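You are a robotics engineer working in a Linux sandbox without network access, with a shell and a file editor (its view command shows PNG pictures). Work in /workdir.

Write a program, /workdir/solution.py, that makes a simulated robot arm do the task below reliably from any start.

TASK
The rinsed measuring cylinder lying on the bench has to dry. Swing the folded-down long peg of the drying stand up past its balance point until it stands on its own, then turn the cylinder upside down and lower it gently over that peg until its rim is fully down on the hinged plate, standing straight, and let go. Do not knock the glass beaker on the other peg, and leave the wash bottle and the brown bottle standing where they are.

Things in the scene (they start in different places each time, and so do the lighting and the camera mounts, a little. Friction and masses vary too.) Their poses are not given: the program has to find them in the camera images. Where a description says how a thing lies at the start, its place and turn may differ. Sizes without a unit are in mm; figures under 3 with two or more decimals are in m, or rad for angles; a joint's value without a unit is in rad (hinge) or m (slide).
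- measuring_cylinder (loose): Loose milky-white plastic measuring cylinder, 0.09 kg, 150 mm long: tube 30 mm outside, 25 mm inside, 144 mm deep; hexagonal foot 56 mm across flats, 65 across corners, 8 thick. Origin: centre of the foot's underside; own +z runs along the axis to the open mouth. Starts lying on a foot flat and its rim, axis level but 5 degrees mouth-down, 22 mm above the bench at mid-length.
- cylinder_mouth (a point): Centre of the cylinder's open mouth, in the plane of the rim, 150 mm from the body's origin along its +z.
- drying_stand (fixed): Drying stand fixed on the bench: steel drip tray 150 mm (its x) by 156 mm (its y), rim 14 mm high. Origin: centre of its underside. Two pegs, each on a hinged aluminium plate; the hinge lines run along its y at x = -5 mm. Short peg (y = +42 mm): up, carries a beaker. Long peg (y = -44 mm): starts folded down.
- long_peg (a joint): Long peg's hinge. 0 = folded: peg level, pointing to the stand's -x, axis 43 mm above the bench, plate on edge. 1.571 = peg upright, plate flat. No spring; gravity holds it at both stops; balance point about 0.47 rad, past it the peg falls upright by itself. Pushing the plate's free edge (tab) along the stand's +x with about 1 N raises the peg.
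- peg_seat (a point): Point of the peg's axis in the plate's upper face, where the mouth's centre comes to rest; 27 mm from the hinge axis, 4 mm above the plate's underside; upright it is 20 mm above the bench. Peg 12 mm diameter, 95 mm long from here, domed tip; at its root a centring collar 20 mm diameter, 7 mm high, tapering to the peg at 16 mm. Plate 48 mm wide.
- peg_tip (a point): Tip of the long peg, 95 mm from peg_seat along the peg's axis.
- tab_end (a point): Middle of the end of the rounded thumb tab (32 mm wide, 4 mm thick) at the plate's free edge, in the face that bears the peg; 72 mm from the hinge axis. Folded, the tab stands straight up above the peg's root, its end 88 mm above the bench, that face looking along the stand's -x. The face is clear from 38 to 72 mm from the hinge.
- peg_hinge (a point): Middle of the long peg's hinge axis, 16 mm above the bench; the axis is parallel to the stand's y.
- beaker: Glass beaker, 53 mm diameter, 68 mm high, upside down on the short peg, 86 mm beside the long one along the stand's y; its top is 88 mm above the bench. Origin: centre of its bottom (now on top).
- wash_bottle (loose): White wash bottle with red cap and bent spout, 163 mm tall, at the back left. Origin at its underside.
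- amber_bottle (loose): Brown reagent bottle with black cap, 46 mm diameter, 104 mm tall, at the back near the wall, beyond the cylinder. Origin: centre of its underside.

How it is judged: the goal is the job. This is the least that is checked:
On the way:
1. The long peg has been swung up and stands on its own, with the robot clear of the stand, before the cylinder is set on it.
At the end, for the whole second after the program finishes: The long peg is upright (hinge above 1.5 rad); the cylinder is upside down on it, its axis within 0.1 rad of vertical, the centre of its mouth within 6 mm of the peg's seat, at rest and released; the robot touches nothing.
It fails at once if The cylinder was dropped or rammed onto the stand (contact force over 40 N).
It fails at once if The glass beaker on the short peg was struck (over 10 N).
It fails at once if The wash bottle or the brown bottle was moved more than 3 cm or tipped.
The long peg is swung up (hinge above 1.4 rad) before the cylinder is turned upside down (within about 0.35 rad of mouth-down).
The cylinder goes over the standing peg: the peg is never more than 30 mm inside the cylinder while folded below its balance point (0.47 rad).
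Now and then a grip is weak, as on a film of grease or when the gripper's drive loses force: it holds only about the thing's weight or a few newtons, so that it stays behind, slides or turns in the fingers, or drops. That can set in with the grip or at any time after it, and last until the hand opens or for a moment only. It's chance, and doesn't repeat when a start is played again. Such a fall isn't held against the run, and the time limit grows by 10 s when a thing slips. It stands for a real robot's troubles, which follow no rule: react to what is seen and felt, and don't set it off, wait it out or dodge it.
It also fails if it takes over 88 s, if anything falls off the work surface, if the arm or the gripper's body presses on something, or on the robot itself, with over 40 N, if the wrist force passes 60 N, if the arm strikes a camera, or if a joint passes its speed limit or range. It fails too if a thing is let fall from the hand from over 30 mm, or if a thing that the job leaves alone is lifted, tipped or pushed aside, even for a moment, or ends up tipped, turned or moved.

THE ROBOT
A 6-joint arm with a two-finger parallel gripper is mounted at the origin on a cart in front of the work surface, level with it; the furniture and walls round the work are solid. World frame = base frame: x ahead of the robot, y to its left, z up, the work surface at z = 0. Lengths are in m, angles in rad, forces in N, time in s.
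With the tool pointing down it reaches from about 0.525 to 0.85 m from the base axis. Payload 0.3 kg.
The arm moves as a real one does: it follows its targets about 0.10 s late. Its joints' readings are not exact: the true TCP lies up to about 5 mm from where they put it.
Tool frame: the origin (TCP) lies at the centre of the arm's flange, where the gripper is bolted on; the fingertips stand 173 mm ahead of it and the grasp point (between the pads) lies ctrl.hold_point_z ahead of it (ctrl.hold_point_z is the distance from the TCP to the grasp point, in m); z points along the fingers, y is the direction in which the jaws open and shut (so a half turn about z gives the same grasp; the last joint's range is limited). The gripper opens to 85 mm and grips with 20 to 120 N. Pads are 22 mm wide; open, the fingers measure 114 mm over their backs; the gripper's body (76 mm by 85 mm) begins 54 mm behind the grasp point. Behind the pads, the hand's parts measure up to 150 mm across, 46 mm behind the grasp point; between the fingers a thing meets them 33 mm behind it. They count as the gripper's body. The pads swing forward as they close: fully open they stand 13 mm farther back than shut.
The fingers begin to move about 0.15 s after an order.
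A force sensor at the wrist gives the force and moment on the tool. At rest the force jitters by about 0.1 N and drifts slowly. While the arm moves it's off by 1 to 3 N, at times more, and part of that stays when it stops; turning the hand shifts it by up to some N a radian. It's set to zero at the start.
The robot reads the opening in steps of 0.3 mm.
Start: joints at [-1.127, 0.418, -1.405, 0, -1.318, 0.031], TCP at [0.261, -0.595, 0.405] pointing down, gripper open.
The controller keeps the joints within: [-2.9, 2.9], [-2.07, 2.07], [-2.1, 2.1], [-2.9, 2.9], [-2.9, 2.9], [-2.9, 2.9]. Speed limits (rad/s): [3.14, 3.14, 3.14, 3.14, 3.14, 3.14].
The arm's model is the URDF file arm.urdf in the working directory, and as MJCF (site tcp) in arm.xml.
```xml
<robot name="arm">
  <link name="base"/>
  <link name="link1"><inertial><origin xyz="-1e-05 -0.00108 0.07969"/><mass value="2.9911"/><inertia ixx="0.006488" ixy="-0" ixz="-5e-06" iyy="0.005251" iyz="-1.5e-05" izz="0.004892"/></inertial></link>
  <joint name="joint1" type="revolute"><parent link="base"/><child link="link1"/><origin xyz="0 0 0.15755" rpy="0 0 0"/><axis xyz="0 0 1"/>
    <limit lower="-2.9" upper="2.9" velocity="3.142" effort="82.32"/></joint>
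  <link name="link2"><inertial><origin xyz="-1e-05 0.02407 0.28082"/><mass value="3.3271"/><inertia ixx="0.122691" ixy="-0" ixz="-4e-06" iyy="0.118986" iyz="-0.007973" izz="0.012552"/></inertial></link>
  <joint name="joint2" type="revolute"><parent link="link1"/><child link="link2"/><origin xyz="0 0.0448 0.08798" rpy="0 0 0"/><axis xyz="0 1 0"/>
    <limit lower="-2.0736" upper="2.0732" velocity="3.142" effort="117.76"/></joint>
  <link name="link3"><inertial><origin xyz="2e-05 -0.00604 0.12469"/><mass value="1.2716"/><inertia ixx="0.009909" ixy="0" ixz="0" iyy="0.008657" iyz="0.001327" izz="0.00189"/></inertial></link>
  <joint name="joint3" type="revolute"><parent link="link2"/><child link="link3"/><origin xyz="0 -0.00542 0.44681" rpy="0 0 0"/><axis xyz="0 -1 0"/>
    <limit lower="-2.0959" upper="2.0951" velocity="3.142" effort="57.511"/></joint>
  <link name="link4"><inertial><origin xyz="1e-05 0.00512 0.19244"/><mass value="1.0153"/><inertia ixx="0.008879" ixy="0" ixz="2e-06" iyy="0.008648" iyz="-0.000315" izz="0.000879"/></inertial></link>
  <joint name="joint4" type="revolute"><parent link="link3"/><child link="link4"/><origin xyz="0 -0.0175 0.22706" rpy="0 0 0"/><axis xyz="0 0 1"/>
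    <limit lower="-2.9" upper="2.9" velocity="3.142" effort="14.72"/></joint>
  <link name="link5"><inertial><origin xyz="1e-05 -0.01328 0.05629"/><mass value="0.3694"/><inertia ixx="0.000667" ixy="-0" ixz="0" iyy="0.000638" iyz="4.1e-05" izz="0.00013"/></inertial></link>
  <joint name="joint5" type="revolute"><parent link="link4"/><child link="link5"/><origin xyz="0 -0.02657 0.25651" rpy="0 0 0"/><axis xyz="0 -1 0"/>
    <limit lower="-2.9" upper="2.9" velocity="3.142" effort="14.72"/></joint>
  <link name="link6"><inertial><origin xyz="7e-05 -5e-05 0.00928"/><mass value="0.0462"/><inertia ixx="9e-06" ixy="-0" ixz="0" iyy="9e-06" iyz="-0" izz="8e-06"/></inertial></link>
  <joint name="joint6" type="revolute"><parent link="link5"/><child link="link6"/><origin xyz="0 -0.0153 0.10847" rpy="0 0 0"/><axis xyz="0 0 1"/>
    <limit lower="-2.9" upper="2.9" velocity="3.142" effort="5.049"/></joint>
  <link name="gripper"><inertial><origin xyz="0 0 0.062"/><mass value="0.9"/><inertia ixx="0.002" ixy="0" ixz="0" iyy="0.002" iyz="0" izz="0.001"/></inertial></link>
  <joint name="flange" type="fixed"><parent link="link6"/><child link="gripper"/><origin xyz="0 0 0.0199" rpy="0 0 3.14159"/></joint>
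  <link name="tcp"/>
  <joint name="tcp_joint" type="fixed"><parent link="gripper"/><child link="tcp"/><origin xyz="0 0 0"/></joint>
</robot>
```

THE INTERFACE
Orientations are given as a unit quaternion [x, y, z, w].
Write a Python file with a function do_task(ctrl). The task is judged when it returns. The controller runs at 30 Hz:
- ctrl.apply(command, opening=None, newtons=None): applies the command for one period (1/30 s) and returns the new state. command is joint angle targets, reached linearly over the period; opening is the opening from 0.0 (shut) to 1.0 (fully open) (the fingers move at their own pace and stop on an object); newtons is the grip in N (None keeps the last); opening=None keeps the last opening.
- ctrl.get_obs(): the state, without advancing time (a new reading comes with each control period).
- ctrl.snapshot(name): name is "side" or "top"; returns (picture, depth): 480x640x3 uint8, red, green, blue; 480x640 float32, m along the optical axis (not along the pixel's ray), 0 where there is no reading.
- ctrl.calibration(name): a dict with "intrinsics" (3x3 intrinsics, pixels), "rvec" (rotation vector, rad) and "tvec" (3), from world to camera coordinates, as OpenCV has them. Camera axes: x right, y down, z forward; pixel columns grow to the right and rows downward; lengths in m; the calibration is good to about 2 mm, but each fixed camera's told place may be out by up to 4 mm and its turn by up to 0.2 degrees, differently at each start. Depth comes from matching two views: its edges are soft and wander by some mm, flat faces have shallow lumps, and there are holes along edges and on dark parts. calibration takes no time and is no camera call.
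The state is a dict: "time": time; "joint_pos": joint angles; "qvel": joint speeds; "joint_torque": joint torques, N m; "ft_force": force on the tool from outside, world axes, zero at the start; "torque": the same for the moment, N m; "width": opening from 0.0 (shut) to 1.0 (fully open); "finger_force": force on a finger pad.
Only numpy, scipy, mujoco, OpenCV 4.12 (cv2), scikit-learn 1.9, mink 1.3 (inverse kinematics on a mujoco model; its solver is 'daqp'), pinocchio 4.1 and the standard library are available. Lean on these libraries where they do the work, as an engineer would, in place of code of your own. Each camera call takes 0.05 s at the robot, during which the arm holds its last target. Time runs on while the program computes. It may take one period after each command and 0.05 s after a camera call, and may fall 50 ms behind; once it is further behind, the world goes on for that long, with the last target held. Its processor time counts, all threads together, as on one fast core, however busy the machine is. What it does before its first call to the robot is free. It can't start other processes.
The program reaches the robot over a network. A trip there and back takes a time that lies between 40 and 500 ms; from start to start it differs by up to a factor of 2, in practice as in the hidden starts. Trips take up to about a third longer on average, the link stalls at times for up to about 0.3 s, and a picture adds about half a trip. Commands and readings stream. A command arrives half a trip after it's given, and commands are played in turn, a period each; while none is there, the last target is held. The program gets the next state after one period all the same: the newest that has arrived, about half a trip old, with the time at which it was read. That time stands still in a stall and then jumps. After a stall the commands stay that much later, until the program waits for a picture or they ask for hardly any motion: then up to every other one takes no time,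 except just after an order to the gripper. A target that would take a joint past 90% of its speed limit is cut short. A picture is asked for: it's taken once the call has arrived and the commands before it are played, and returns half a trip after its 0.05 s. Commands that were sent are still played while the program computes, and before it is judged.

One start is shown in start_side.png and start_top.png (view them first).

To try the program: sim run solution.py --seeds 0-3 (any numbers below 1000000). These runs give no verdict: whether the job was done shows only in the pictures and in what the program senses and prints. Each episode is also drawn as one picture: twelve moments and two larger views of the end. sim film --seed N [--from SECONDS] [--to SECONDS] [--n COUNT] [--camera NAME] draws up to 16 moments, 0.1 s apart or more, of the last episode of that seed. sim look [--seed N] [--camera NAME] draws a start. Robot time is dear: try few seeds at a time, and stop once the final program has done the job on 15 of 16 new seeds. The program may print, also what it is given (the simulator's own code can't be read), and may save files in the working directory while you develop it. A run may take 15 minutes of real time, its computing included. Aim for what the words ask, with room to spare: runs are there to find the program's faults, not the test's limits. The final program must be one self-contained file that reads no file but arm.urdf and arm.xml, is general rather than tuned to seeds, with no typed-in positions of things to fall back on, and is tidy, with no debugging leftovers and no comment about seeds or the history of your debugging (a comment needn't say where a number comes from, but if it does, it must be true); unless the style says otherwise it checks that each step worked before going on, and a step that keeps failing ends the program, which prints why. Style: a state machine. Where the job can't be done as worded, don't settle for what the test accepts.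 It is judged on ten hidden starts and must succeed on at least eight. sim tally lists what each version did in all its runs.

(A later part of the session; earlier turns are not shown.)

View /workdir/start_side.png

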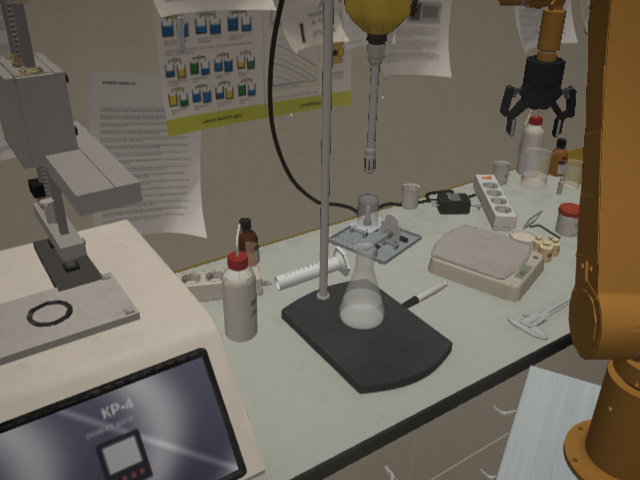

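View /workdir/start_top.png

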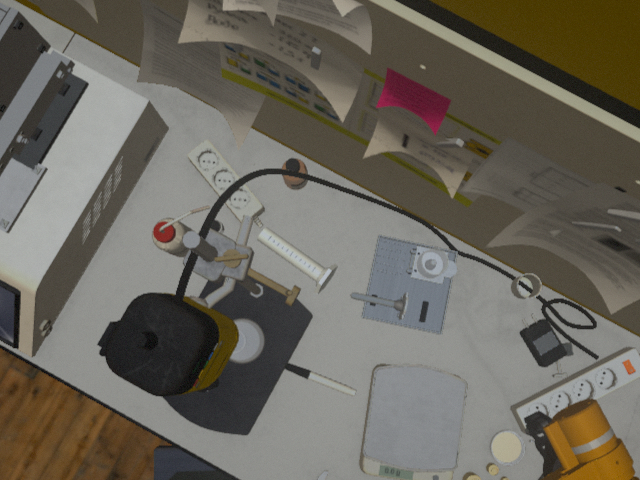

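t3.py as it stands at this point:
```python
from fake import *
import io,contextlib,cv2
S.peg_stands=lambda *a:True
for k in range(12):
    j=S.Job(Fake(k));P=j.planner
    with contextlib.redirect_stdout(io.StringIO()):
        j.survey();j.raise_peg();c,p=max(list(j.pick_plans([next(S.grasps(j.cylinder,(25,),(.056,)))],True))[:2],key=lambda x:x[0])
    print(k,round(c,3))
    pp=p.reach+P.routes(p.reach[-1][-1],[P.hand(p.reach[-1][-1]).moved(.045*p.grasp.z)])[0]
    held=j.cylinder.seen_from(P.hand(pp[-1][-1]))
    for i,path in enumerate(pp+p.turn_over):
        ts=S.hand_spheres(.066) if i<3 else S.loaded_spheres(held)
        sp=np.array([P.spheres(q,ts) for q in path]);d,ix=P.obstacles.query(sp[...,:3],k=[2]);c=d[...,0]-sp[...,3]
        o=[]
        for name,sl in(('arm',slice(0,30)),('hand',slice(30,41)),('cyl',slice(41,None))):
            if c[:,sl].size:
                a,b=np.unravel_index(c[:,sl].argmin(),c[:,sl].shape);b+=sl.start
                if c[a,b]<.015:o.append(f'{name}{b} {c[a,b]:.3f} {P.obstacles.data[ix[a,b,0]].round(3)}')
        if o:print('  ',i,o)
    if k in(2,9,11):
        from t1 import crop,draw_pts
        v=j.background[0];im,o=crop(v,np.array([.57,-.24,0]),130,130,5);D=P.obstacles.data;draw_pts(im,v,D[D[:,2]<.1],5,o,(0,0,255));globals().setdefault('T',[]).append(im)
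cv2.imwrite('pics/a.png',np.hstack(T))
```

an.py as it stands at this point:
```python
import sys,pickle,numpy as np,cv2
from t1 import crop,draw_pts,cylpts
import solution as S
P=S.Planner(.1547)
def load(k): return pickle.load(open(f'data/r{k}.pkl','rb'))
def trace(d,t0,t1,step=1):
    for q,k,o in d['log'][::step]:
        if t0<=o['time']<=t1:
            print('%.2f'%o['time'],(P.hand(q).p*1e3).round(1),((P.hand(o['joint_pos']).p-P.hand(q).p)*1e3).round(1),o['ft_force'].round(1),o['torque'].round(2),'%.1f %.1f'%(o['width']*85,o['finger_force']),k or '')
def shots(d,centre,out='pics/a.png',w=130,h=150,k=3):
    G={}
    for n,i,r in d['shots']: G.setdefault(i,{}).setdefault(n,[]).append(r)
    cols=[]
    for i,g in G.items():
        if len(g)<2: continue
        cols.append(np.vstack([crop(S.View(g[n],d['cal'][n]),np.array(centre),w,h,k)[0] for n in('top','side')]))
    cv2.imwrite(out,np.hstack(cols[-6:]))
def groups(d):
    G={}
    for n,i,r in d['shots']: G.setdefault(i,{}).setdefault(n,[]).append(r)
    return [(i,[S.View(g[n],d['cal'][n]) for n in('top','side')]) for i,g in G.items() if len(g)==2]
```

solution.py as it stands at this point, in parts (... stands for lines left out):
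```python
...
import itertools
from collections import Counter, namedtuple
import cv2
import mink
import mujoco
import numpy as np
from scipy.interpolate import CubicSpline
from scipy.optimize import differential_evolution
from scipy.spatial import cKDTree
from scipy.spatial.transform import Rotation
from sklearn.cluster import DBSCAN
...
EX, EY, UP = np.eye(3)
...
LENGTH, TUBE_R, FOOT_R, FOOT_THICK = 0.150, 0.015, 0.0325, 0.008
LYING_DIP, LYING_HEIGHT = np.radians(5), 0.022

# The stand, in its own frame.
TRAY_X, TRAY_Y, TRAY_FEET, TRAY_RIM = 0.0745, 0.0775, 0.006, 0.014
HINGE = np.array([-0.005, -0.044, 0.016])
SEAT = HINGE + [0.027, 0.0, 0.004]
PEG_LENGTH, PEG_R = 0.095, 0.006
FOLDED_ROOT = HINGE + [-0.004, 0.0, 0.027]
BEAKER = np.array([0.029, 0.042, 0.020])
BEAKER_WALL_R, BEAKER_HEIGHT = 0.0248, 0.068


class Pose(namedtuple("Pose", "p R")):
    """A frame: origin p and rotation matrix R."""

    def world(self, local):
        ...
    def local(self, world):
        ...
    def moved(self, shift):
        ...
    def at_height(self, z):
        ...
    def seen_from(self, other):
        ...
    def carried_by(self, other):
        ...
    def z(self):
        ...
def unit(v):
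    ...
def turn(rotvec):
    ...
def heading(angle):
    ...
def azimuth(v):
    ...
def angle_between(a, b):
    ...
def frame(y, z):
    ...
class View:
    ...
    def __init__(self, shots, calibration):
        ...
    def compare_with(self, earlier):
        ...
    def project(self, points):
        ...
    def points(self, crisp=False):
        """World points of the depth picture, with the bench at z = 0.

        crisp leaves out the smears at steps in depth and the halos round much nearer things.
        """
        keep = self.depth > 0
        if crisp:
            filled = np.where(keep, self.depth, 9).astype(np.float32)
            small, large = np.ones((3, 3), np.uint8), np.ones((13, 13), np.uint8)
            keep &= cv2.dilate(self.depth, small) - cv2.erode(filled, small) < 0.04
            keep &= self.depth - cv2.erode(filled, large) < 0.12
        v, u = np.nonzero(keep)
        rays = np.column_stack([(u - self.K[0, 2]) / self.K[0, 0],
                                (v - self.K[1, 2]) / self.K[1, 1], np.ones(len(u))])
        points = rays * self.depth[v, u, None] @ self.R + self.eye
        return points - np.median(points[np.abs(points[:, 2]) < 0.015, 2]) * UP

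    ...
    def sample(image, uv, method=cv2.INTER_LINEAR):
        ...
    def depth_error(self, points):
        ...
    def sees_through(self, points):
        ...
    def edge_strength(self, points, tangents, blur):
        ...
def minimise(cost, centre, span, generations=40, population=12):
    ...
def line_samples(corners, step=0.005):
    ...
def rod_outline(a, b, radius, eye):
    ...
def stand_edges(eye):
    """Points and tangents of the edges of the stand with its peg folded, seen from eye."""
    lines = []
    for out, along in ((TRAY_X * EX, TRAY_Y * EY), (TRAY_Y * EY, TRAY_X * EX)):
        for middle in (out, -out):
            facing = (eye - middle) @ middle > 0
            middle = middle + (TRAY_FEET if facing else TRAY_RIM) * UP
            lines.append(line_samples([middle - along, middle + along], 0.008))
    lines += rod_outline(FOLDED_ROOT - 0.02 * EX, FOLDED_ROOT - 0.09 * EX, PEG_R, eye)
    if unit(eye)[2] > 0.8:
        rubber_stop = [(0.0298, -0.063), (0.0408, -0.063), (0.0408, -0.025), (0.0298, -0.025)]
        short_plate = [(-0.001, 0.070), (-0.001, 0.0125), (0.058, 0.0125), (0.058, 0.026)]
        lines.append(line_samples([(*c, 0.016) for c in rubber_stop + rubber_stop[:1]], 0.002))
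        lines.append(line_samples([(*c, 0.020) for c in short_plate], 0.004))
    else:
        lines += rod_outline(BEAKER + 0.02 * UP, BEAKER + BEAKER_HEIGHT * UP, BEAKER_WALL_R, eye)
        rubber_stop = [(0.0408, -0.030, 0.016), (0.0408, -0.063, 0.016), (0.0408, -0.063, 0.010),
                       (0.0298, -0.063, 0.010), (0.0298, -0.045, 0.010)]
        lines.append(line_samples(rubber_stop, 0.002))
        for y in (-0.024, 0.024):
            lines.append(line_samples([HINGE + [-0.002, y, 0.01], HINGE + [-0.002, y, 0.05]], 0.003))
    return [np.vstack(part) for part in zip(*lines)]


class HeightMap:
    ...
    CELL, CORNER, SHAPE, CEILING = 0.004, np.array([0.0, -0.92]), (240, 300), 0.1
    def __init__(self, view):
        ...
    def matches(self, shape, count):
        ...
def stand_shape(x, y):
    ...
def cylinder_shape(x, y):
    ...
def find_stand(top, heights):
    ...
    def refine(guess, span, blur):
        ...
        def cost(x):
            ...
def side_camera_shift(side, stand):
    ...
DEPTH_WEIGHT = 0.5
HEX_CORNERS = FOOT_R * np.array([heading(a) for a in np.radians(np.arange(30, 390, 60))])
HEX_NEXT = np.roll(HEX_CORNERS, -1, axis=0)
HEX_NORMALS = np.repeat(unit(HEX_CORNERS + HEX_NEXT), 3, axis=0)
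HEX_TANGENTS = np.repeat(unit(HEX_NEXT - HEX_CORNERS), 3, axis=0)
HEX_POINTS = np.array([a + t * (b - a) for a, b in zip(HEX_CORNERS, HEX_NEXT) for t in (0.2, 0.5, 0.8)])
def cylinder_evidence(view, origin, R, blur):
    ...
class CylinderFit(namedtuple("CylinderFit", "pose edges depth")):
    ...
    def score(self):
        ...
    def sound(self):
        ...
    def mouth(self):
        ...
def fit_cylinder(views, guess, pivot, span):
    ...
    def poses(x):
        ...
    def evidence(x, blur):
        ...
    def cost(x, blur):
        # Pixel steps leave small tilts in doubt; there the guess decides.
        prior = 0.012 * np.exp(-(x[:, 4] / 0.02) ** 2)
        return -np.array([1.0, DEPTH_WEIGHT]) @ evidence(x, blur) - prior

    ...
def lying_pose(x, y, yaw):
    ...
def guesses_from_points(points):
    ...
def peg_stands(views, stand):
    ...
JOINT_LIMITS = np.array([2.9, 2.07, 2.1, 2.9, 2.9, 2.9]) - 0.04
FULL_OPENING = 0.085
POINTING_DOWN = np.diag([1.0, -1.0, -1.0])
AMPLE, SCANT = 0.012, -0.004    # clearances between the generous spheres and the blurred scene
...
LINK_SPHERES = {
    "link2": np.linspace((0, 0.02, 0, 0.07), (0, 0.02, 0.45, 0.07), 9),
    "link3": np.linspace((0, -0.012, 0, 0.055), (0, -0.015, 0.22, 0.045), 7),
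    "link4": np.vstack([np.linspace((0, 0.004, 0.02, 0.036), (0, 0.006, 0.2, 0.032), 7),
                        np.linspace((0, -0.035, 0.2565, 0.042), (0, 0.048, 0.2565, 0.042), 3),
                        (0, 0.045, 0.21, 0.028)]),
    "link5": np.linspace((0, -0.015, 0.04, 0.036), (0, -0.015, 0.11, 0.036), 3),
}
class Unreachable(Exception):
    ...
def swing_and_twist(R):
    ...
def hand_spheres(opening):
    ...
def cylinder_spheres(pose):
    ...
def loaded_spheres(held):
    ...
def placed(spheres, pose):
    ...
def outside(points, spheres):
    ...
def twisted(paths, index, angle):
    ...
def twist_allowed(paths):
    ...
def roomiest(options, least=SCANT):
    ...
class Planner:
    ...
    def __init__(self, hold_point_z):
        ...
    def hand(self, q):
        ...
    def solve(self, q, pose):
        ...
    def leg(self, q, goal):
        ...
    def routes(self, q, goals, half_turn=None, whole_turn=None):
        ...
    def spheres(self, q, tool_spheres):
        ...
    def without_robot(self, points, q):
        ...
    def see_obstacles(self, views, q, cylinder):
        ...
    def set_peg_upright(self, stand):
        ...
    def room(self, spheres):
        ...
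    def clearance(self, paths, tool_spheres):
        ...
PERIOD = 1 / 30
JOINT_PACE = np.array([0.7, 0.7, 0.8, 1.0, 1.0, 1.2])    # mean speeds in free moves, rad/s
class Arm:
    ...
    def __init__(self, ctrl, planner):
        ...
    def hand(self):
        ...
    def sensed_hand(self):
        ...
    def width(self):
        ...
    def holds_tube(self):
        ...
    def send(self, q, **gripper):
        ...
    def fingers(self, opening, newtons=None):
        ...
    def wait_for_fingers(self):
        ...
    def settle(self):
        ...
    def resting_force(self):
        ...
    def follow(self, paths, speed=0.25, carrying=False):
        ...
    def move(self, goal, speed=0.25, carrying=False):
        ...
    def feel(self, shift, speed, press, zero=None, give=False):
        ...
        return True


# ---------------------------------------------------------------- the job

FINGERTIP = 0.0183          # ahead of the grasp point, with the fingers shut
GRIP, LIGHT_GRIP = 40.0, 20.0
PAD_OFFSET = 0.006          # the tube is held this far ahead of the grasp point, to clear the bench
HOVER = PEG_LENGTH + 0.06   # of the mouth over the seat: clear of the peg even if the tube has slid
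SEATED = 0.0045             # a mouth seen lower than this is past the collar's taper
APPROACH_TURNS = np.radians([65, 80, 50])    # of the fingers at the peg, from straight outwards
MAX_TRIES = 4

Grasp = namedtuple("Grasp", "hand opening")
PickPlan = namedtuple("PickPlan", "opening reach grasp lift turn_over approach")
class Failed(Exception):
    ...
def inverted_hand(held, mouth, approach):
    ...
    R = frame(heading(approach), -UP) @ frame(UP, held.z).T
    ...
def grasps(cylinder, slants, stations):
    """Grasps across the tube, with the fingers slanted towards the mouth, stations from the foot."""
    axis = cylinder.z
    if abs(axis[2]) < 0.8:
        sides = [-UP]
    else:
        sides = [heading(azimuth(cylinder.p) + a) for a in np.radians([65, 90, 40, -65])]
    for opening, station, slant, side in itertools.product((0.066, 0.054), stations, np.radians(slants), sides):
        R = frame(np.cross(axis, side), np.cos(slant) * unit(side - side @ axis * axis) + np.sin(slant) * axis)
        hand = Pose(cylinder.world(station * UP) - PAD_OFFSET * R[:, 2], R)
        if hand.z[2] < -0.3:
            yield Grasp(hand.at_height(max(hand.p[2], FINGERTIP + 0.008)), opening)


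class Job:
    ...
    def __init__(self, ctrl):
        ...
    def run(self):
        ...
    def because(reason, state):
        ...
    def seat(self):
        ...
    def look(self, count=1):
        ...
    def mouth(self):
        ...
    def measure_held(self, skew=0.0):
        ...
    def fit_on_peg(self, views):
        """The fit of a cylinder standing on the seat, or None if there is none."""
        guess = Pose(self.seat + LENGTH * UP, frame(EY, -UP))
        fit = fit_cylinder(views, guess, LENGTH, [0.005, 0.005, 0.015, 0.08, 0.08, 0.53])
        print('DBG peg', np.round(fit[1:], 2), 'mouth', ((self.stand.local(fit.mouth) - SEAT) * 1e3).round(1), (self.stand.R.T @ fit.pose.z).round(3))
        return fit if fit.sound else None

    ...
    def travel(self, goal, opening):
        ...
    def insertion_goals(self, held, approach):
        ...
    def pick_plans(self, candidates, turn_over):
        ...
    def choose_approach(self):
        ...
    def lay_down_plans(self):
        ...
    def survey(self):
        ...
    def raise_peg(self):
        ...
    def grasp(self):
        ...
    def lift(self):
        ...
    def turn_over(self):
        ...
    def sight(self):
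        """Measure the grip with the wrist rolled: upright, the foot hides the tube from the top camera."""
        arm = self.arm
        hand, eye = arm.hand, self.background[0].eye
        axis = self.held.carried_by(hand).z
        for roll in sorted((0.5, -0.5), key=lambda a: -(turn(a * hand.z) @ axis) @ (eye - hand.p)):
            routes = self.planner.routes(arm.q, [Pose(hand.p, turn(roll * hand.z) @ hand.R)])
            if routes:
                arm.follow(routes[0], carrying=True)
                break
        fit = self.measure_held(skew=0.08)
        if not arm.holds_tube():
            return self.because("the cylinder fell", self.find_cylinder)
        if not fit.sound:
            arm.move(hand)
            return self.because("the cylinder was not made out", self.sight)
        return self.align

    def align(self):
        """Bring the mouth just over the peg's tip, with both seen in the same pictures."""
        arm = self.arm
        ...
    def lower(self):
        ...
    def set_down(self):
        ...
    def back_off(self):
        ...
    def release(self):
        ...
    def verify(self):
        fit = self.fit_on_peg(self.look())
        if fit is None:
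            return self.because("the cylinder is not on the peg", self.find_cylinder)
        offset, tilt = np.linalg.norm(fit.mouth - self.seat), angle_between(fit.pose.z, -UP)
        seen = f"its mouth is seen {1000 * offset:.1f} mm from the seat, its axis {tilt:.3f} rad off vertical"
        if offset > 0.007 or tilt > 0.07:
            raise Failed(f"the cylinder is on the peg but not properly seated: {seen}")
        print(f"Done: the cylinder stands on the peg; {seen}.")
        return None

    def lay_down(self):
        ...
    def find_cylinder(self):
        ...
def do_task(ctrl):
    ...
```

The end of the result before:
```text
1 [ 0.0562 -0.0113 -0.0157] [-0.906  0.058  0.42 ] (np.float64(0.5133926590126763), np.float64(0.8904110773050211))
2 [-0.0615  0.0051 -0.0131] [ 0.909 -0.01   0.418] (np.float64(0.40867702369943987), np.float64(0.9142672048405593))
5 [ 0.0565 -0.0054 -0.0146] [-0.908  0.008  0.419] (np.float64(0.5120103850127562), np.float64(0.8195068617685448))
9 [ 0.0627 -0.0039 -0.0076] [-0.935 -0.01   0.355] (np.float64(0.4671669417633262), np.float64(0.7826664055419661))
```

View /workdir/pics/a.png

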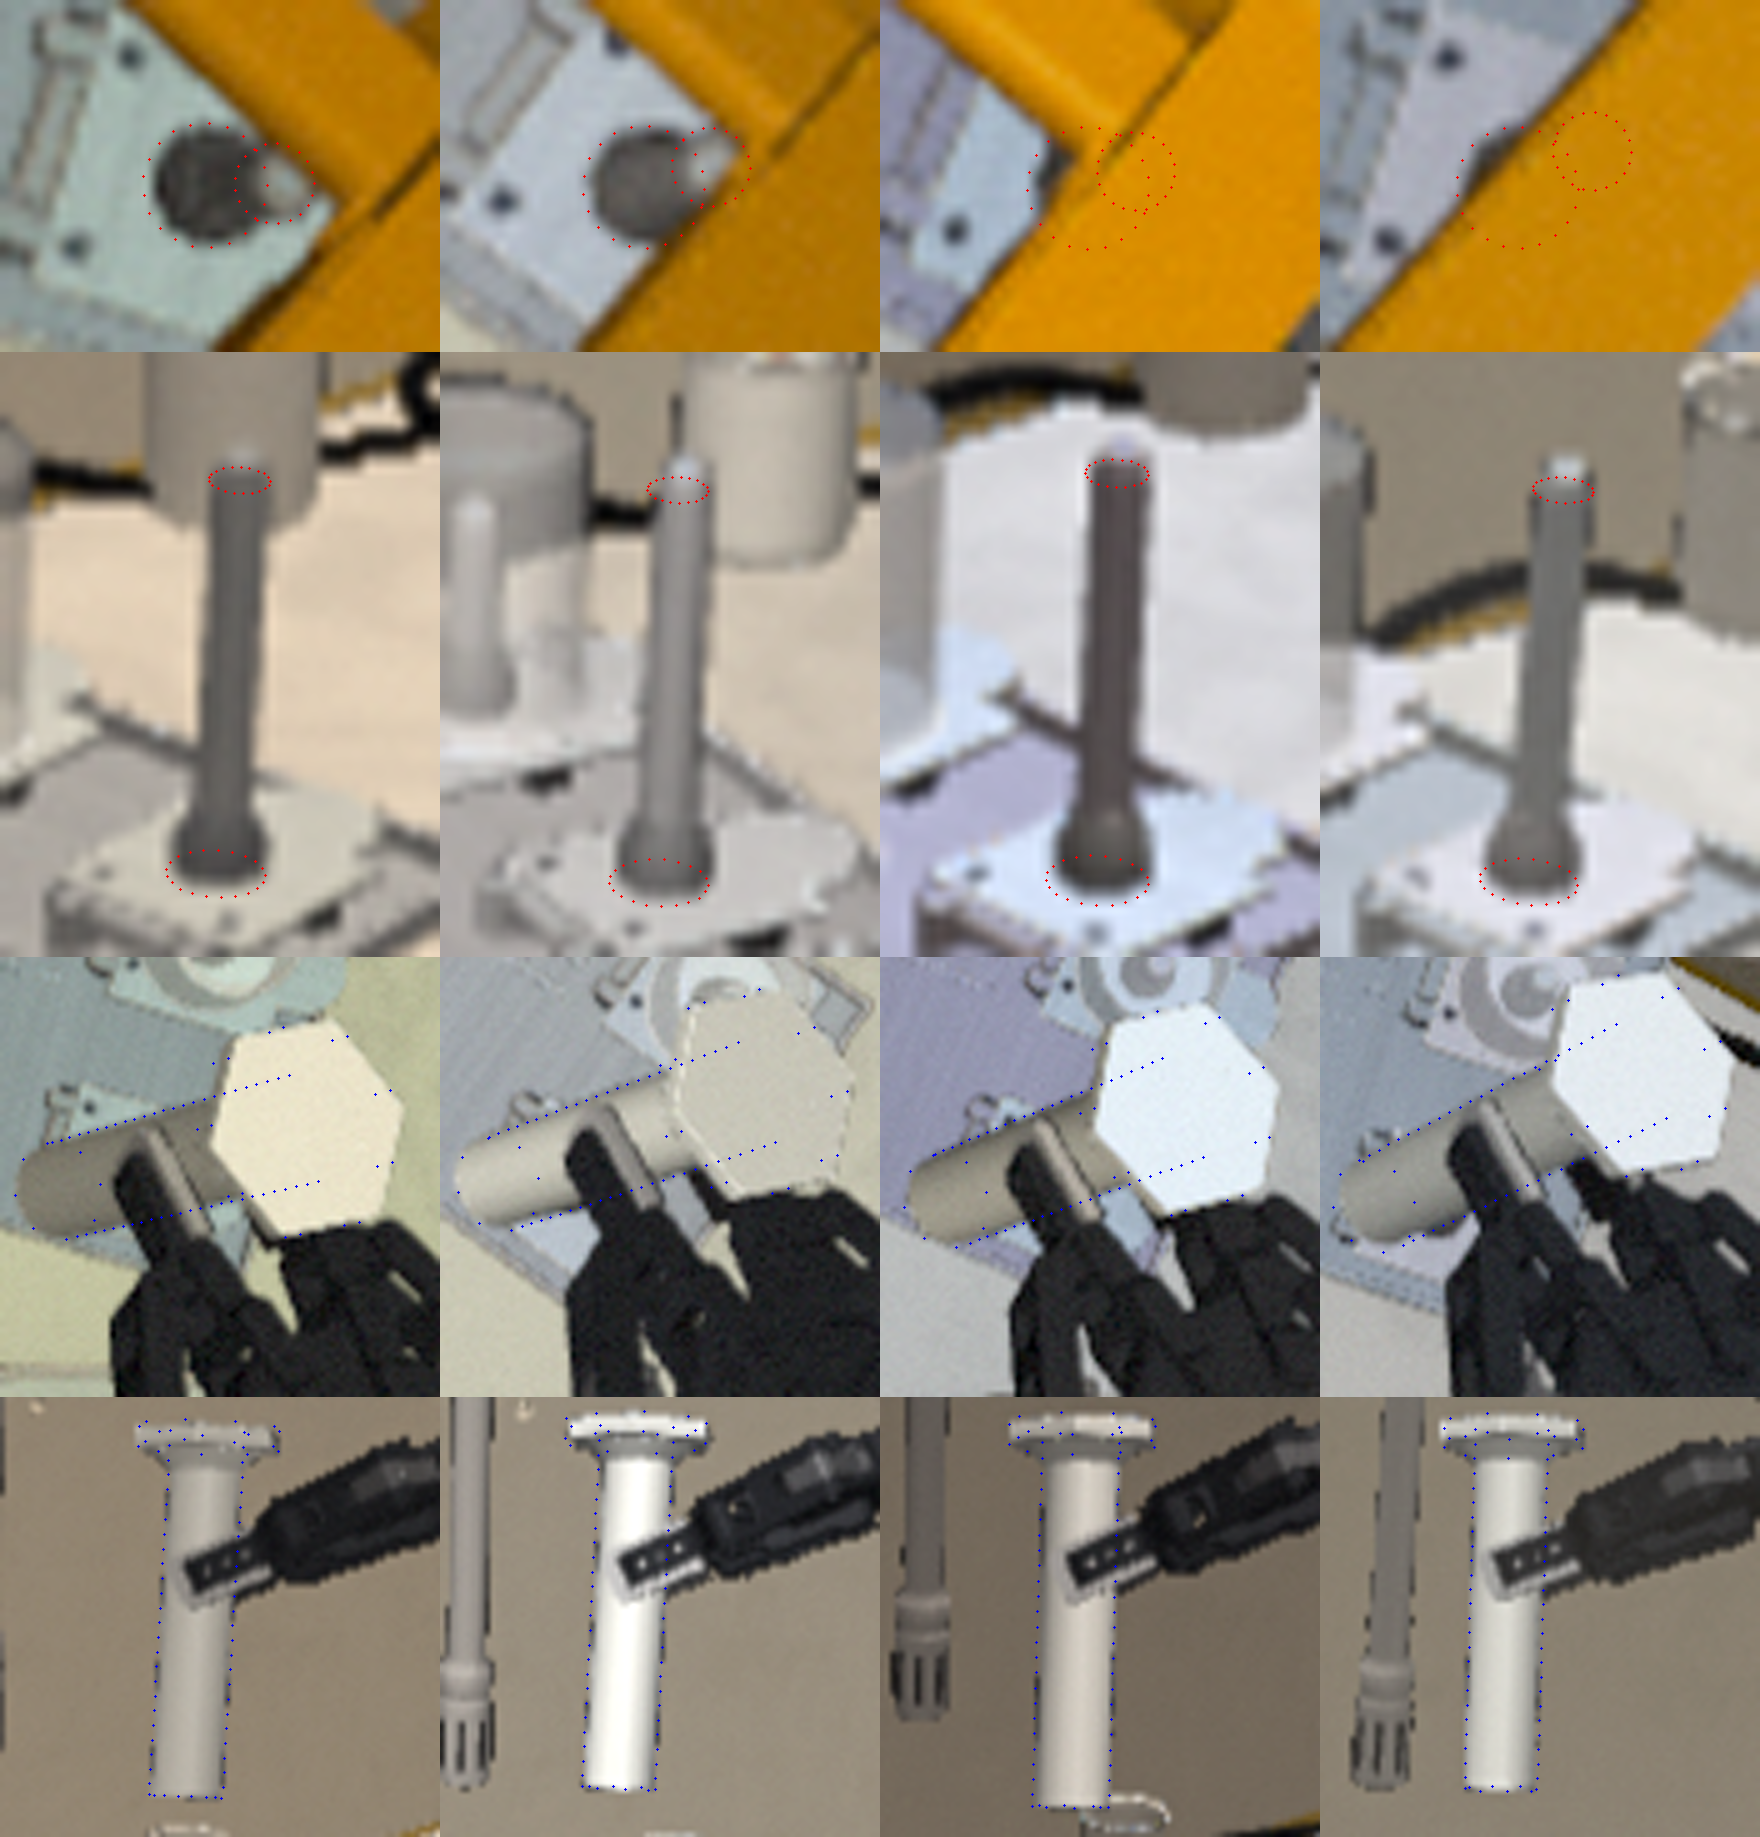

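```bash
cd /workdir; python - <<'E'
def rep(a,b):
    global s
    assert s.count(a)>=1,a
    s=s.replace(a,b)
s=open('part1.py').read()
rep("0.0298","0.0286");rep("0.0408","0.0396");rep("-0.063","-0.0637");rep("-0.025)","-0.0257)")
rep("[(-0.001, 0.070), (-0.001, 0.0125), (0.058, 0.0125), (0.058, 0.026)]","[(-0.002, 0.070), (-0.002, 0.012), (0.057, 0.012), (0.057, 0.026)]")
rep("BEAKER = np.array([0.029,","BEAKER = np.array([0.028,")
rep("np.ones((13, 13), np.uint8)","np.ones((17, 17), np.uint8)");rep("large) < 0.12","large) < 0.09")
open('part1.py','w').write(s)
s=open('part2.py').read()
rep("PAD_OFFSET = 0.006 ","PAD_OFFSET = 0.003 ");rep("FINGERTIP + 0.008","FINGERTIP + 0.007")
rep("""        fit = self.measure_held(skew=0.08)
        if not arm.holds_tube():""","""        lifted = self.held
        fit = self.measure_held(skew=0.08)
        if not arm.holds_tube():""")
rep("""self.sight)
        return self.align
""","""self.sight)
        if angle_between(lifted.z, self.held.z) < 0.08:
            # The grip has held since the lift, so both measurements of the axis count.
            self.held = Pose(self.held.p, frame(EY, self.held.z + lifted.z))
        return self.align
""")
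rep("""        offset, tilt = np.linalg.norm(fit.mouth - self.seat), angle_between(fit.pose.z, -UP)
        seen = f"its mouth is seen {1000 * offset:.1f} mm from the seat, its axis {tilt:.3f} rad off vertical"
        if offset > 0.007 or tilt > 0.07:
""","""        offset, tilt = fit.mouth - self.seat, angle_between(fit.pose.z, -UP)
        aside = np.linalg.norm(offset[:2])
        seen = (f"its mouth is seen {1000 * aside:.1f} mm beside and {1000 * offset[2]:.1f} mm above the seat, "
                f"its axis {tilt:.3f} rad off vertical")
        if aside > 0.007 or offset[2] > SEATED or tilt > 0.07:
""")
rep("fit_cylinder(views, guess, LENGTH, [0.005, 0.005, 0.015, 0.08, 0.08, 0.53])","fit_cylinder(views, guess, LENGTH, [0.006, 0.006, 0.015, 0.08, 0.08, 0.53])")
open('part2.py','w').write(s)
s=open('part1.py').read()
rep("np.exp(-(x[:, 4] / 0.02) ** 2)","np.exp(-(x[:, 3:5] / 0.02) ** 2).sum(1)")
open('part1.py','w').write(s)
E
cat part1.py part2.py > solution.py; OMP_NUM_THREADS=1 python t3.py
cat > inject.py <<'E'

# dev only: open the fingers for a moment, DELAY periods into state STATE
def _wrap(name):
    f=getattr(Job,name)
    def g(self):
        if not hasattr(self.ctrl,'fire'):
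            self.ctrl.fire=len(self.ctrl.log)+FAULT[1]
        return f(self)
    g.__name__=name; setattr(Job,name,g)
_wrap(FAULT[0])
_apply=Rec.apply
def _ap(s,q,**k):
    n=len(s.log)-getattr(s,'fire',10**9)
    if n==0: k=dict(opening=FAULT[2]/85); print('INJECT')
    if n==FAULT[3]: k=dict(opening=0.0)
    return _apply(s,q,**k)
Rec.apply=_ap
E
cat > inj.sh <<'E'
cat part1.py part2.py > solution.py; (cat solution.py devtail.py; echo "FAULT=$2"; cat inject.py) > dev_fault$1.py
sim run dev_fault$1.py --seeds $1 > log$1; cat log$1; k=$(grep -o 'KEY [0-9]*' log$1 | cut -c5-); mv data/k$k.pkl data/r$1.pkl; rm dev_fault$1.py
E
bash inj.sh 3 "('turn_over',45,50,10)"; bash inj.sh 4 "('turn_over',150,50,10)"; bash inj.sh 6 "('align',10,32,5)"
```

```text
0 0.024
1 0.03
2 0.013
   2 ['hand34 0.013 [ 0.556 -0.21   0.023]']
3 0.03
4 0.03
5 0.011
   1 ['hand36 0.015 [ 0.697 -0.339  0.148]']
   2 ['arm14 0.011 [ 0.449 -0.158  0.478]']
6 0.024
7 0.024
8 0.013
   2 ['arm15 0.013 [ 0.448 -0.17   0.485]']
9 0.01
   2 ['arm15 0.010 [ 0.457 -0.162  0.469]']
10 0.03
11 -0.002
   2 ['hand35 -0.002 [ 0.548 -0.21   0.033]']
   3 ['cyl41 0.012 [ 0.535 -0.185  0.199]']
seed 3: ran (26.76 s, 4.21 s of it while the program computed)
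  peaks (forces smoothed over 0.04 s; joint_speed as a share of its limit): {'wrist_N': 3.01, 'joint_speed': 0.51}
  printed:
      0.0 s  survey
    DBG survey [ 0.525 -0.459  0.   ] 0.62 [-0.7  0.2 -1. ] 0.55 [ 0.559 -0.304  0.029] [ 0.64  0.77 -0.09] [0.46 0.85]
      0.0 s  raise_peg
      9.4 s  grasp
    DBG plan 0.066 [ 0.22  0.26 -0.94] [-0.003  0.     0.055] 0.36476830650150205
     14.9 s  lift
    DBG held [ 50.8  -3.7 -20. ] [-0.905  0.001  0.425] [0.44 0.61] mouth [-290.    49.6   80. ] [-0.957  0.275 -0.09 ] 27.8 42.8
     16.2 s  turn_over
    INJECT
             the cylinder fell
     19.0 s  find_cylinder
    DBG find 1245 [(array([ 0.754, -0.236,  0.034]), array([-0.83,  0.54, -0.16]), array([0.44, 0.84])), (array([ 0.622, -0.151,  0.017]), array([ 0.85, -0.52,  0.1 ]), array([0.34, 0.87]))]
    DBG peg [0.27 0.35] mouth [ -6.4  -8.  -17.8] [-0.1    0.019 -0.995]
     22.2 s  grasp
    Stopped in grasp: the cylinder lies where the hand cannot get at it.
    KEY 2646926
seed 3 drawn, picture: /workdir/pics/film_22_3.png
1 run
seed 4: ran (66.23 s, 8.28 s of it while the program computed)
  peaks (forces smoothed over 0.04 s; joint_speed as a share of its limit): {'wrist_N': 5.63, 'joint_speed': 0.51}
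  printed:
      0.0 s  survey
    DBG survey [ 0.556 -0.437  0.   ] 0.61 [-4.1 -1.5 -1. ] 0.54 [ 0.549 -0.306  0.029] [ 0.69  0.71 -0.09] [0.45 0.89]
      0.0 s  raise_peg
      9.6 s  grasp
    DBG plan 0.066 [ 0.24  0.25 -0.94] [-0.003 -0.     0.055] 0.42727857901429933
     14.8 s  lift
    DBG held [ 52.8   4.8 -20.1] [-0.908  0.04   0.416] [0.42 0.69] mouth [-246.9  -14.2   80.5] [-0.979  0.185 -0.08 ] 28.4 39.1
     16.1 s  turn_over
    INJECT
     22.3 s  sight
    DBG held [ 16.3 -12.3   9. ] [-1.     0.    -0.007] [0.42 0.77] mouth [ 25.5 -53.5 128. ] [ 0.277 -0.349 -0.896] 46.5 38.7
             the cylinder fell
     22.9 s  find_cylinder
    DBG find 1788 [(array([ 0.597, -0.238,  0.018]), array([ 0.02, -0.99,  0.14]), array([0.39, 0.84])), (array([ 0.595, -0.39 ,  0.038]), array([ 0.03,  0.99, -0.13]), array([0.47, 0.85]))]
    DBG peg [0.27 0.38] mouth [ -4.3   4.8 -13. ] [-0.073 -0.159 -0.984]
     27.8 s  grasp
    DBG plan 0.066 [ 0.    0.13 -0.99] [-0.003 -0.001  0.055] 0.42727857901429933
     37.1 s  lift
    DBG held [ 54.7   3.4 -10.1] [-0.966  0.017  0.26 ] [0.34 0.5 ] mouth [-198.6  -18.5   81.8] [-0.856 -0.499 -0.133] 28.4 39.2
     38.5 s  turn_over
     44.2 s  sight
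    DBG held [56.7 -8.5 -8.7] [-0.96   0.029  0.279] [0.46 0.86] mouth [-33.1 -32.  169.2] [-0.284 -0.331 -0.9  ] 28.4 39.3
     45.2 s  align
    DBG held [57.9 -7.2 -9.2] [-0.961  0.014  0.278] [0.47 0.95] mouth [ -2.4   1.6 108. ] [-0.009  0.004 -1.   ] 28.4 39.3
     48.5 s  lower
     54.4 s  set_down
    DBG held [58.6 -7.1 -8.9] [-0.96   0.014  0.279] [0.47 0.92] mouth [-1.3 -0.8 23.7] [-0.01   0.003 -1.   ] 28.4 39.3
    DBG held [60.5 -6.7 -9. ] [-0.962  0.014  0.274] [0.49 0.97] mouth [ 0.7  0.9 -0.1] [-0.005  0.005 -1.   ] 28.4 39.1
     61.2 s  release
     64.0 s  verify
    DBG peg [0.52 1.  ] mouth [ 3.3  5.  -1.8] [ 0.01   0.013 -1.   ]
    Done: the cylinder stands on the peg; its mouth is seen 6.0 mm beside and -1.8 mm above the seat, its axis 0.016 rad off vertical.
    KEY 2620291
seed 4 drawn, picture: /workdir/pics/film_23_4.png
1 run
seed 6: ran (47.36 s, 4.16 s of it while the program computed)
  peaks (forces smoothed over 0.04 s; joint_speed as a share of its limit): {'wrist_N': 6.0, 'joint_speed': 0.51}
  printed:
      0.0 s  survey
    DBG survey [ 0.521 -0.452  0.   ] 0.55 [ 0.  -0.7  1.1] 0.53 [ 0.573 -0.343  0.028] [ 0.73  0.68 -0.09] [0.4  0.92]
      0.0 s  raise_peg
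      9.2 s  grasp
    DBG plan 0.066 [ 0.25  0.23 -0.94] [-0.003  0.     0.055] 0.3681956752188762
     14.6 s  lift
    DBG held [ 51.2   3.6 -22.3] [-0.909 -0.004  0.416] [0.38 0.64] mouth [-251.6   92.7   82.6] [-0.911  0.405 -0.08 ] 27.8 43.1
     15.8 s  turn_over
     22.3 s  sight
    DBG held [ 57.3  -4.8 -18.1] [-0.909 -0.001  0.416] [0.48 0.89] mouth [-36.2 -23.2 170.9] [-0.339 -0.277 -0.899] 27.8 43.2
     23.4 s  align
    INJECT
    DBG held [22.  -1.1 12.5] [-0.992 -0.002 -0.125] [0.51 0.75] mouth [ 49.  -43.4  85.1] [ 0.372 -0.373 -0.85 ] 28.4 39.5
    DBG held [21.3 -1.7 14.5] [-0.993 -0.002 -0.118] [0.46 0.97] mouth [ -2.1   2.5 108.4] [-0.001  0.007 -1.   ] 28.4 39.6
     30.1 s  lower
     35.5 s  set_down
    DBG held [21.8 -0.8 14.6] [-0.993 -0.002 -0.12 ] [0.46 0.96] mouth [ 0.8  0.4 24.6] [-0.004  0.003 -1.   ] 28.4 39.6
    DBG held [23.2 -0.9 15. ] [-0.992 -0.002 -0.122] [0.48 0.95] mouth [0.1 0.3 1.7] [-0.002  0.005 -1.   ] 28.4 39.4
     41.8 s  release
     45.0 s  verify
    DBG peg [0.51 0.93] mouth [1.9 2.  0.1] [ 0.01   0.004 -1.   ]
    Done: the cylinder stands on the peg; its mouth is seen 2.7 mm beside and 0.1 mm above the seat, its axis 0.011 rad off vertical.
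    KEY 2960264
seed 6 drawn, picture: /workdir/pics/film_24_6.png
1 run
```

View /workdir/pics/film_22_3.png

```bash
cd /workdir; sim film --seed 4 --from 21 --to 38 --n 16; python -c "
from an import *
trace(load(4),20.6,25,4);trace(load(4),27,38,10)"
```

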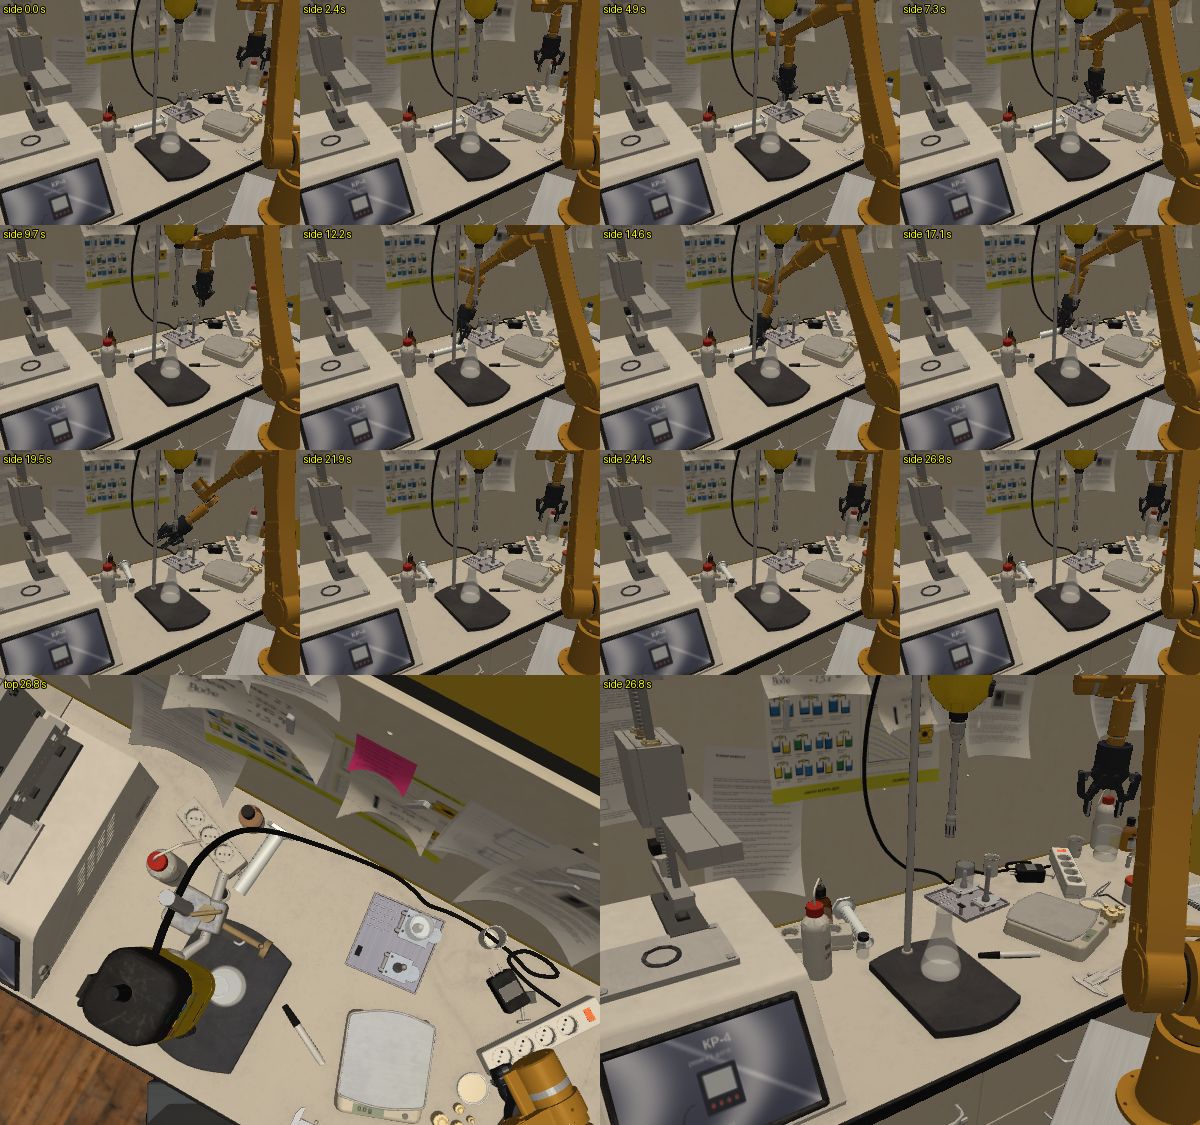

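```text
picture: /workdir/pics/part_0_4.png
20.71 [ 565.9 -288.9  211.4] [ 1.6 -2.  -6.6] [ 0.3 -0.4 -1. ] [-0.33  0.69 -0.  ] 28.4 39.1 
20.85 [ 565.9 -288.9  231. ] [  0.9  -0.8 -24.2] [ 0.7 -1.1 -1.4] [-0.36  0.69 -0.05] 28.4 39.1 
20.98 [ 565.9 -288.9  251.9] [ -1.7   1.3 -32.4] [ 0.5  0.  -2.1] [-0.33  0.71  0.03] 28.4 39.1 
21.12 [ 565.9 -288.9  267. ] [ -2.7   1.2 -25.7] [ 0.4 -0.1 -1.1] [-0.31  0.66 -0.01] 28.4 39.1 
21.24 [ 565.7 -289.3  270.3] [ -2.5   0.4 -11.8] [ 0.   0.1 -0.1] [-0.3   0.63 -0.01] 28.4 39.1 
21.38 [ 562.  -298.1  270.3] [ 2.   7.7 -2. ] [ 0.8 -0.1 -0.5] [-0.3   0.64 -0.01] 28.4 39.1 
21.52 [ 554.5 -316.   270.3] [ 8.6 22.8  1.5] [ 0.4  1.3 -0.3] [-0.27  0.62  0.06] 28.4 39.1 
21.64 [ 544.5 -339.7  270.3] [13.2 32.   3.1] [ 0.9  0.5 -0.8] [-0.29  0.64  0.03] 28.4 39.1 
21.77 [ 533.4 -366.1  270.3] [14.7 34.7  1.8] [ 0.8  0.5 -1.1] [-0.31  0.66  0.01] 28.4 39.1 
21.91 [ 522.6 -392.   270.3] [14.2 33.6  0.8] [ 0.1 -0.2 -0.8] [-0.32  0.67 -0.  ] 28.4 39.1 
22.04 [ 513.2 -414.2  270.3] [12.3 29.1  0.6] [ 0.9  1.1 -0.9] [-0.32  0.66 -0.01] 28.4 39.1 
22.18 [ 506.8 -429.4  270.3] [ 8.1 19.2  0.4] [ 1.   0.6 -1.4] [-0.32  0.65 -0.02] 28.4 39.1 
22.31 [ 504.7 -434.6  270.3] [3.4 8.1 0.1] [ 1.2 -0.4 -1.9] [-0.33  0.67 -0.03] 28.4 39.1 
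22.45 [ 504.7 -434.6  270.3] [-0.  -0.2  0. ] [ 0.3 -0.9 -2. ] [-0.34  0.64 -0.07] 42.5 0.0 
22.58 [ 504.7 -434.6  270.3] [-0.4 -0.3 -0.3] [ 1.  -0.5 -1.2] [-0.32  0.65 -0.02] 49.9 0.9 
22.71 [ 504.7 -434.6  270.3] [-0.4 -0.2 -0.3] [ 0.9 -0.  -0.9] [-0.35  0.69  0.03] 46.8 36.7 
22.85 [ 504.7 -434.6  270.3] [-0.4 -0.3 -0.3] [ 0.5  0.  -1.2] [-0.32  0.65  0.01] 46.5 38.7 
23.77 [ 504.7 -434.6  270.3] [-0.4 -0.3 -0.3] [ 0.7 -0.1 -1. ] [-0.32  0.65 -0.01] 46.5 38.7 {'opening': 0.7058823529411764, 'newtons': None}
23.91 [ 504.7 -434.6  270.3] [-0.4 -0.2 -0.3] [ 0.8 -0.2 -0.9] [-0.33  0.65 -0.01] 46.5 38.7 
24.05 [ 504.7 -434.6  270.3] [-0.4 -0.3 -0.3] [ 1.  -0.1 -1.1] [-0.33  0.65 -0.01] 55.9 0.5 
24.18 [ 504.7 -434.6  270.3] [-0.4 -0.3 -0.3] [ 0.8 -0.3 -0.9] [-0.33  0.64 -0.01] 60.1 0.4 
24.32 [ 504.7 -434.6  270.3] [-0.4 -0.3 -0.2] [ 0.6 -0.3 -0.8] [-0.34  0.65 -0.01] 60.1 0.3 
24.44 [ 504.7 -434.6  270.3] [-0.4 -0.2 -0.2] [ 0.5 -0.2 -0.1] [-0.25  0.53 -0.01] 60.1 0.0 
24.58 [ 504.7 -434.6  270.3] [-0.3 -0.3 -0.2] [ 0.5 -0.1 -0.1] [-0.26  0.53 -0.01] 60.1 0.0 
24.72 [ 501.1 -436.2  272.1] [ 3.2  1.3 -2. ] [ 0.8 -0.1  0.1] [-0.25  0.52  0.  ] 60.1 0.0 
24.85 [ 492.1 -440.3  276.7] [11.8  5.6 -6.5] [ 1.2 -0.2  0.2] [-0.25  0.52 -0.02] 60.1 0.0 
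24.98 [ 479.9 -445.9  283. ] [ 17.2   9.1 -10.4] [ 0.5 -0.8 -0.4] [-0.26  0.55  0.01] 60.1 0.0 
27.18 [ 267.9 -589.7  251. ] [8.5 9.1 9.5] [-0.5  1.2 -0.8] [-0.04  0.06 -0.  ] 60.1 0.0 
27.52 [ 260.7 -594.9  249. ] [-3.3 -0.   6.5] [-0.  -0.   0.4] [-0.01  0.02 -0.01] 60.1 0.0 
31.38 [ 260.9 -594.7  249. ] [ 0.1 -0.6  0.6] [-0.1 -0.1 -0.2] [-0. -0.  0.] 60.1 0.0 
31.72 [ 290.3 -573.5  240.6] [-20.2 -15.    5. ] [-0.9  0.1  0.9] [-0.01  0.02 -0.01] 66.1 0.0 
32.04 [ 355.1 -526.6  222.1] [-37.5 -27.2   8.6] [0.4 0.3 0.3] [-0.02  0.02 -0.01] 66.1 0.0 
32.38 [ 436.6 -467.5  198.9] [-41.7 -30.5  12.5] [-0.4 -0.2  0.3] [-0.05 -0.    0.  ] 66.1 0.0 
32.71 [ 516.4 -409.7  176.1] [-43.9 -26.4   7.5] [1.  0.2 1.1] [-0.05 -0.01  0.  ] 66.1 0.0 
33.04 [ 575.9 -366.6  159.1] [-31.1 -17.5   3.8] [ 0.2 -0.4 -0.1] [-0.06 -0.03 -0.01] 66.1 0.0 
33.38 [ 596.6 -351.5  153.2] [-7.3 -2.1 -2.2] [ 0.6  0.3 -0.4] [-0.06 -0.04 -0.01] 66.1 0.0 
33.71 [ 596.9 -345.6  109.8] [ 2.4 -6.4 34. ] [ 1.  -0.2  2.4] [-0.09 -0.02 -0.  ] 66.1 0.0 
34.05 [ 597.  -341.2   78.1] [ 0.4 -1.5  6.8] [ 0.3  0.6 -1.2] [-0.07  0.01 -0.  ] 66.1 0.0 
34.38 [ 597.  -341.2   78.1] [ 0.2 -0.2 -0.3] [ 0.1  0.  -0.1] [-0.08  0.01 -0.01] 66.1 0.0 
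34.72 [ 597.  -339.9   68.4] [ 0.1 -1.4  7.9] [-0.1 -0.1  0.4] [-0.08  0.01 -0.  ] 66.1 0.0 
35.05 [ 597.1 -338.2   55.2] [-0.  -0.8  7.2] [ 0.3  0.2 -0.1] [-0.07 -0.   -0.  ] 66.1 0.0 
35.38 [ 597.1 -337.1   46.3] [-0.1 -0.3  2.9] [-0.1  0.1 -0.3] [-0.09 -0.   -0.  ] 66.1 0.0 
35.71 [ 597.2 -336.4   41.3] [ 0.1 -0.4  2.9] [-0.2  0.3 -0.1] [-0.07  0.01 -0.  ] 66.1 0.0 
36.05 [ 597.2 -335.8   36.4] [-0.  -0.3  2.6] [ 0.3  0.4 -0.2] [-0.07 -0.   -0.01] 66.1 0.0 
36.38 [ 597.2 -335.4   33.5] [-0.  -0.1  0.6] [0.3 0.4 0.2] [-0.08 -0.01 -0.  ] 66.1 0.0 
36.71 [ 597.2 -335.4   33.5] [-0.   0.1 -0.1] [0.4 0.4 0.1] [-0.05 -0.02 -0.01] 35.5 0.0 
37.05 [ 597.2 -335.4   33.5] [ 0.1 -0.   0. ] [0.4 0.  2.6] [-0.02 -0.03  0.  ] 28.4 39.6 
37.27 [ 597.1 -337.4   48. ] [  0.1   2.  -14.5] [0.4 0.1 2.5] [-0.03 -0.03  0.01] 28.4 39.6 
37.72 [ 596.9 -342.8   87.5] [ -3.1   9.8 -47.9] [ 0.4  0.7 -1.9] [-0.07  0.02  0.  ] 28.4 39.2
```

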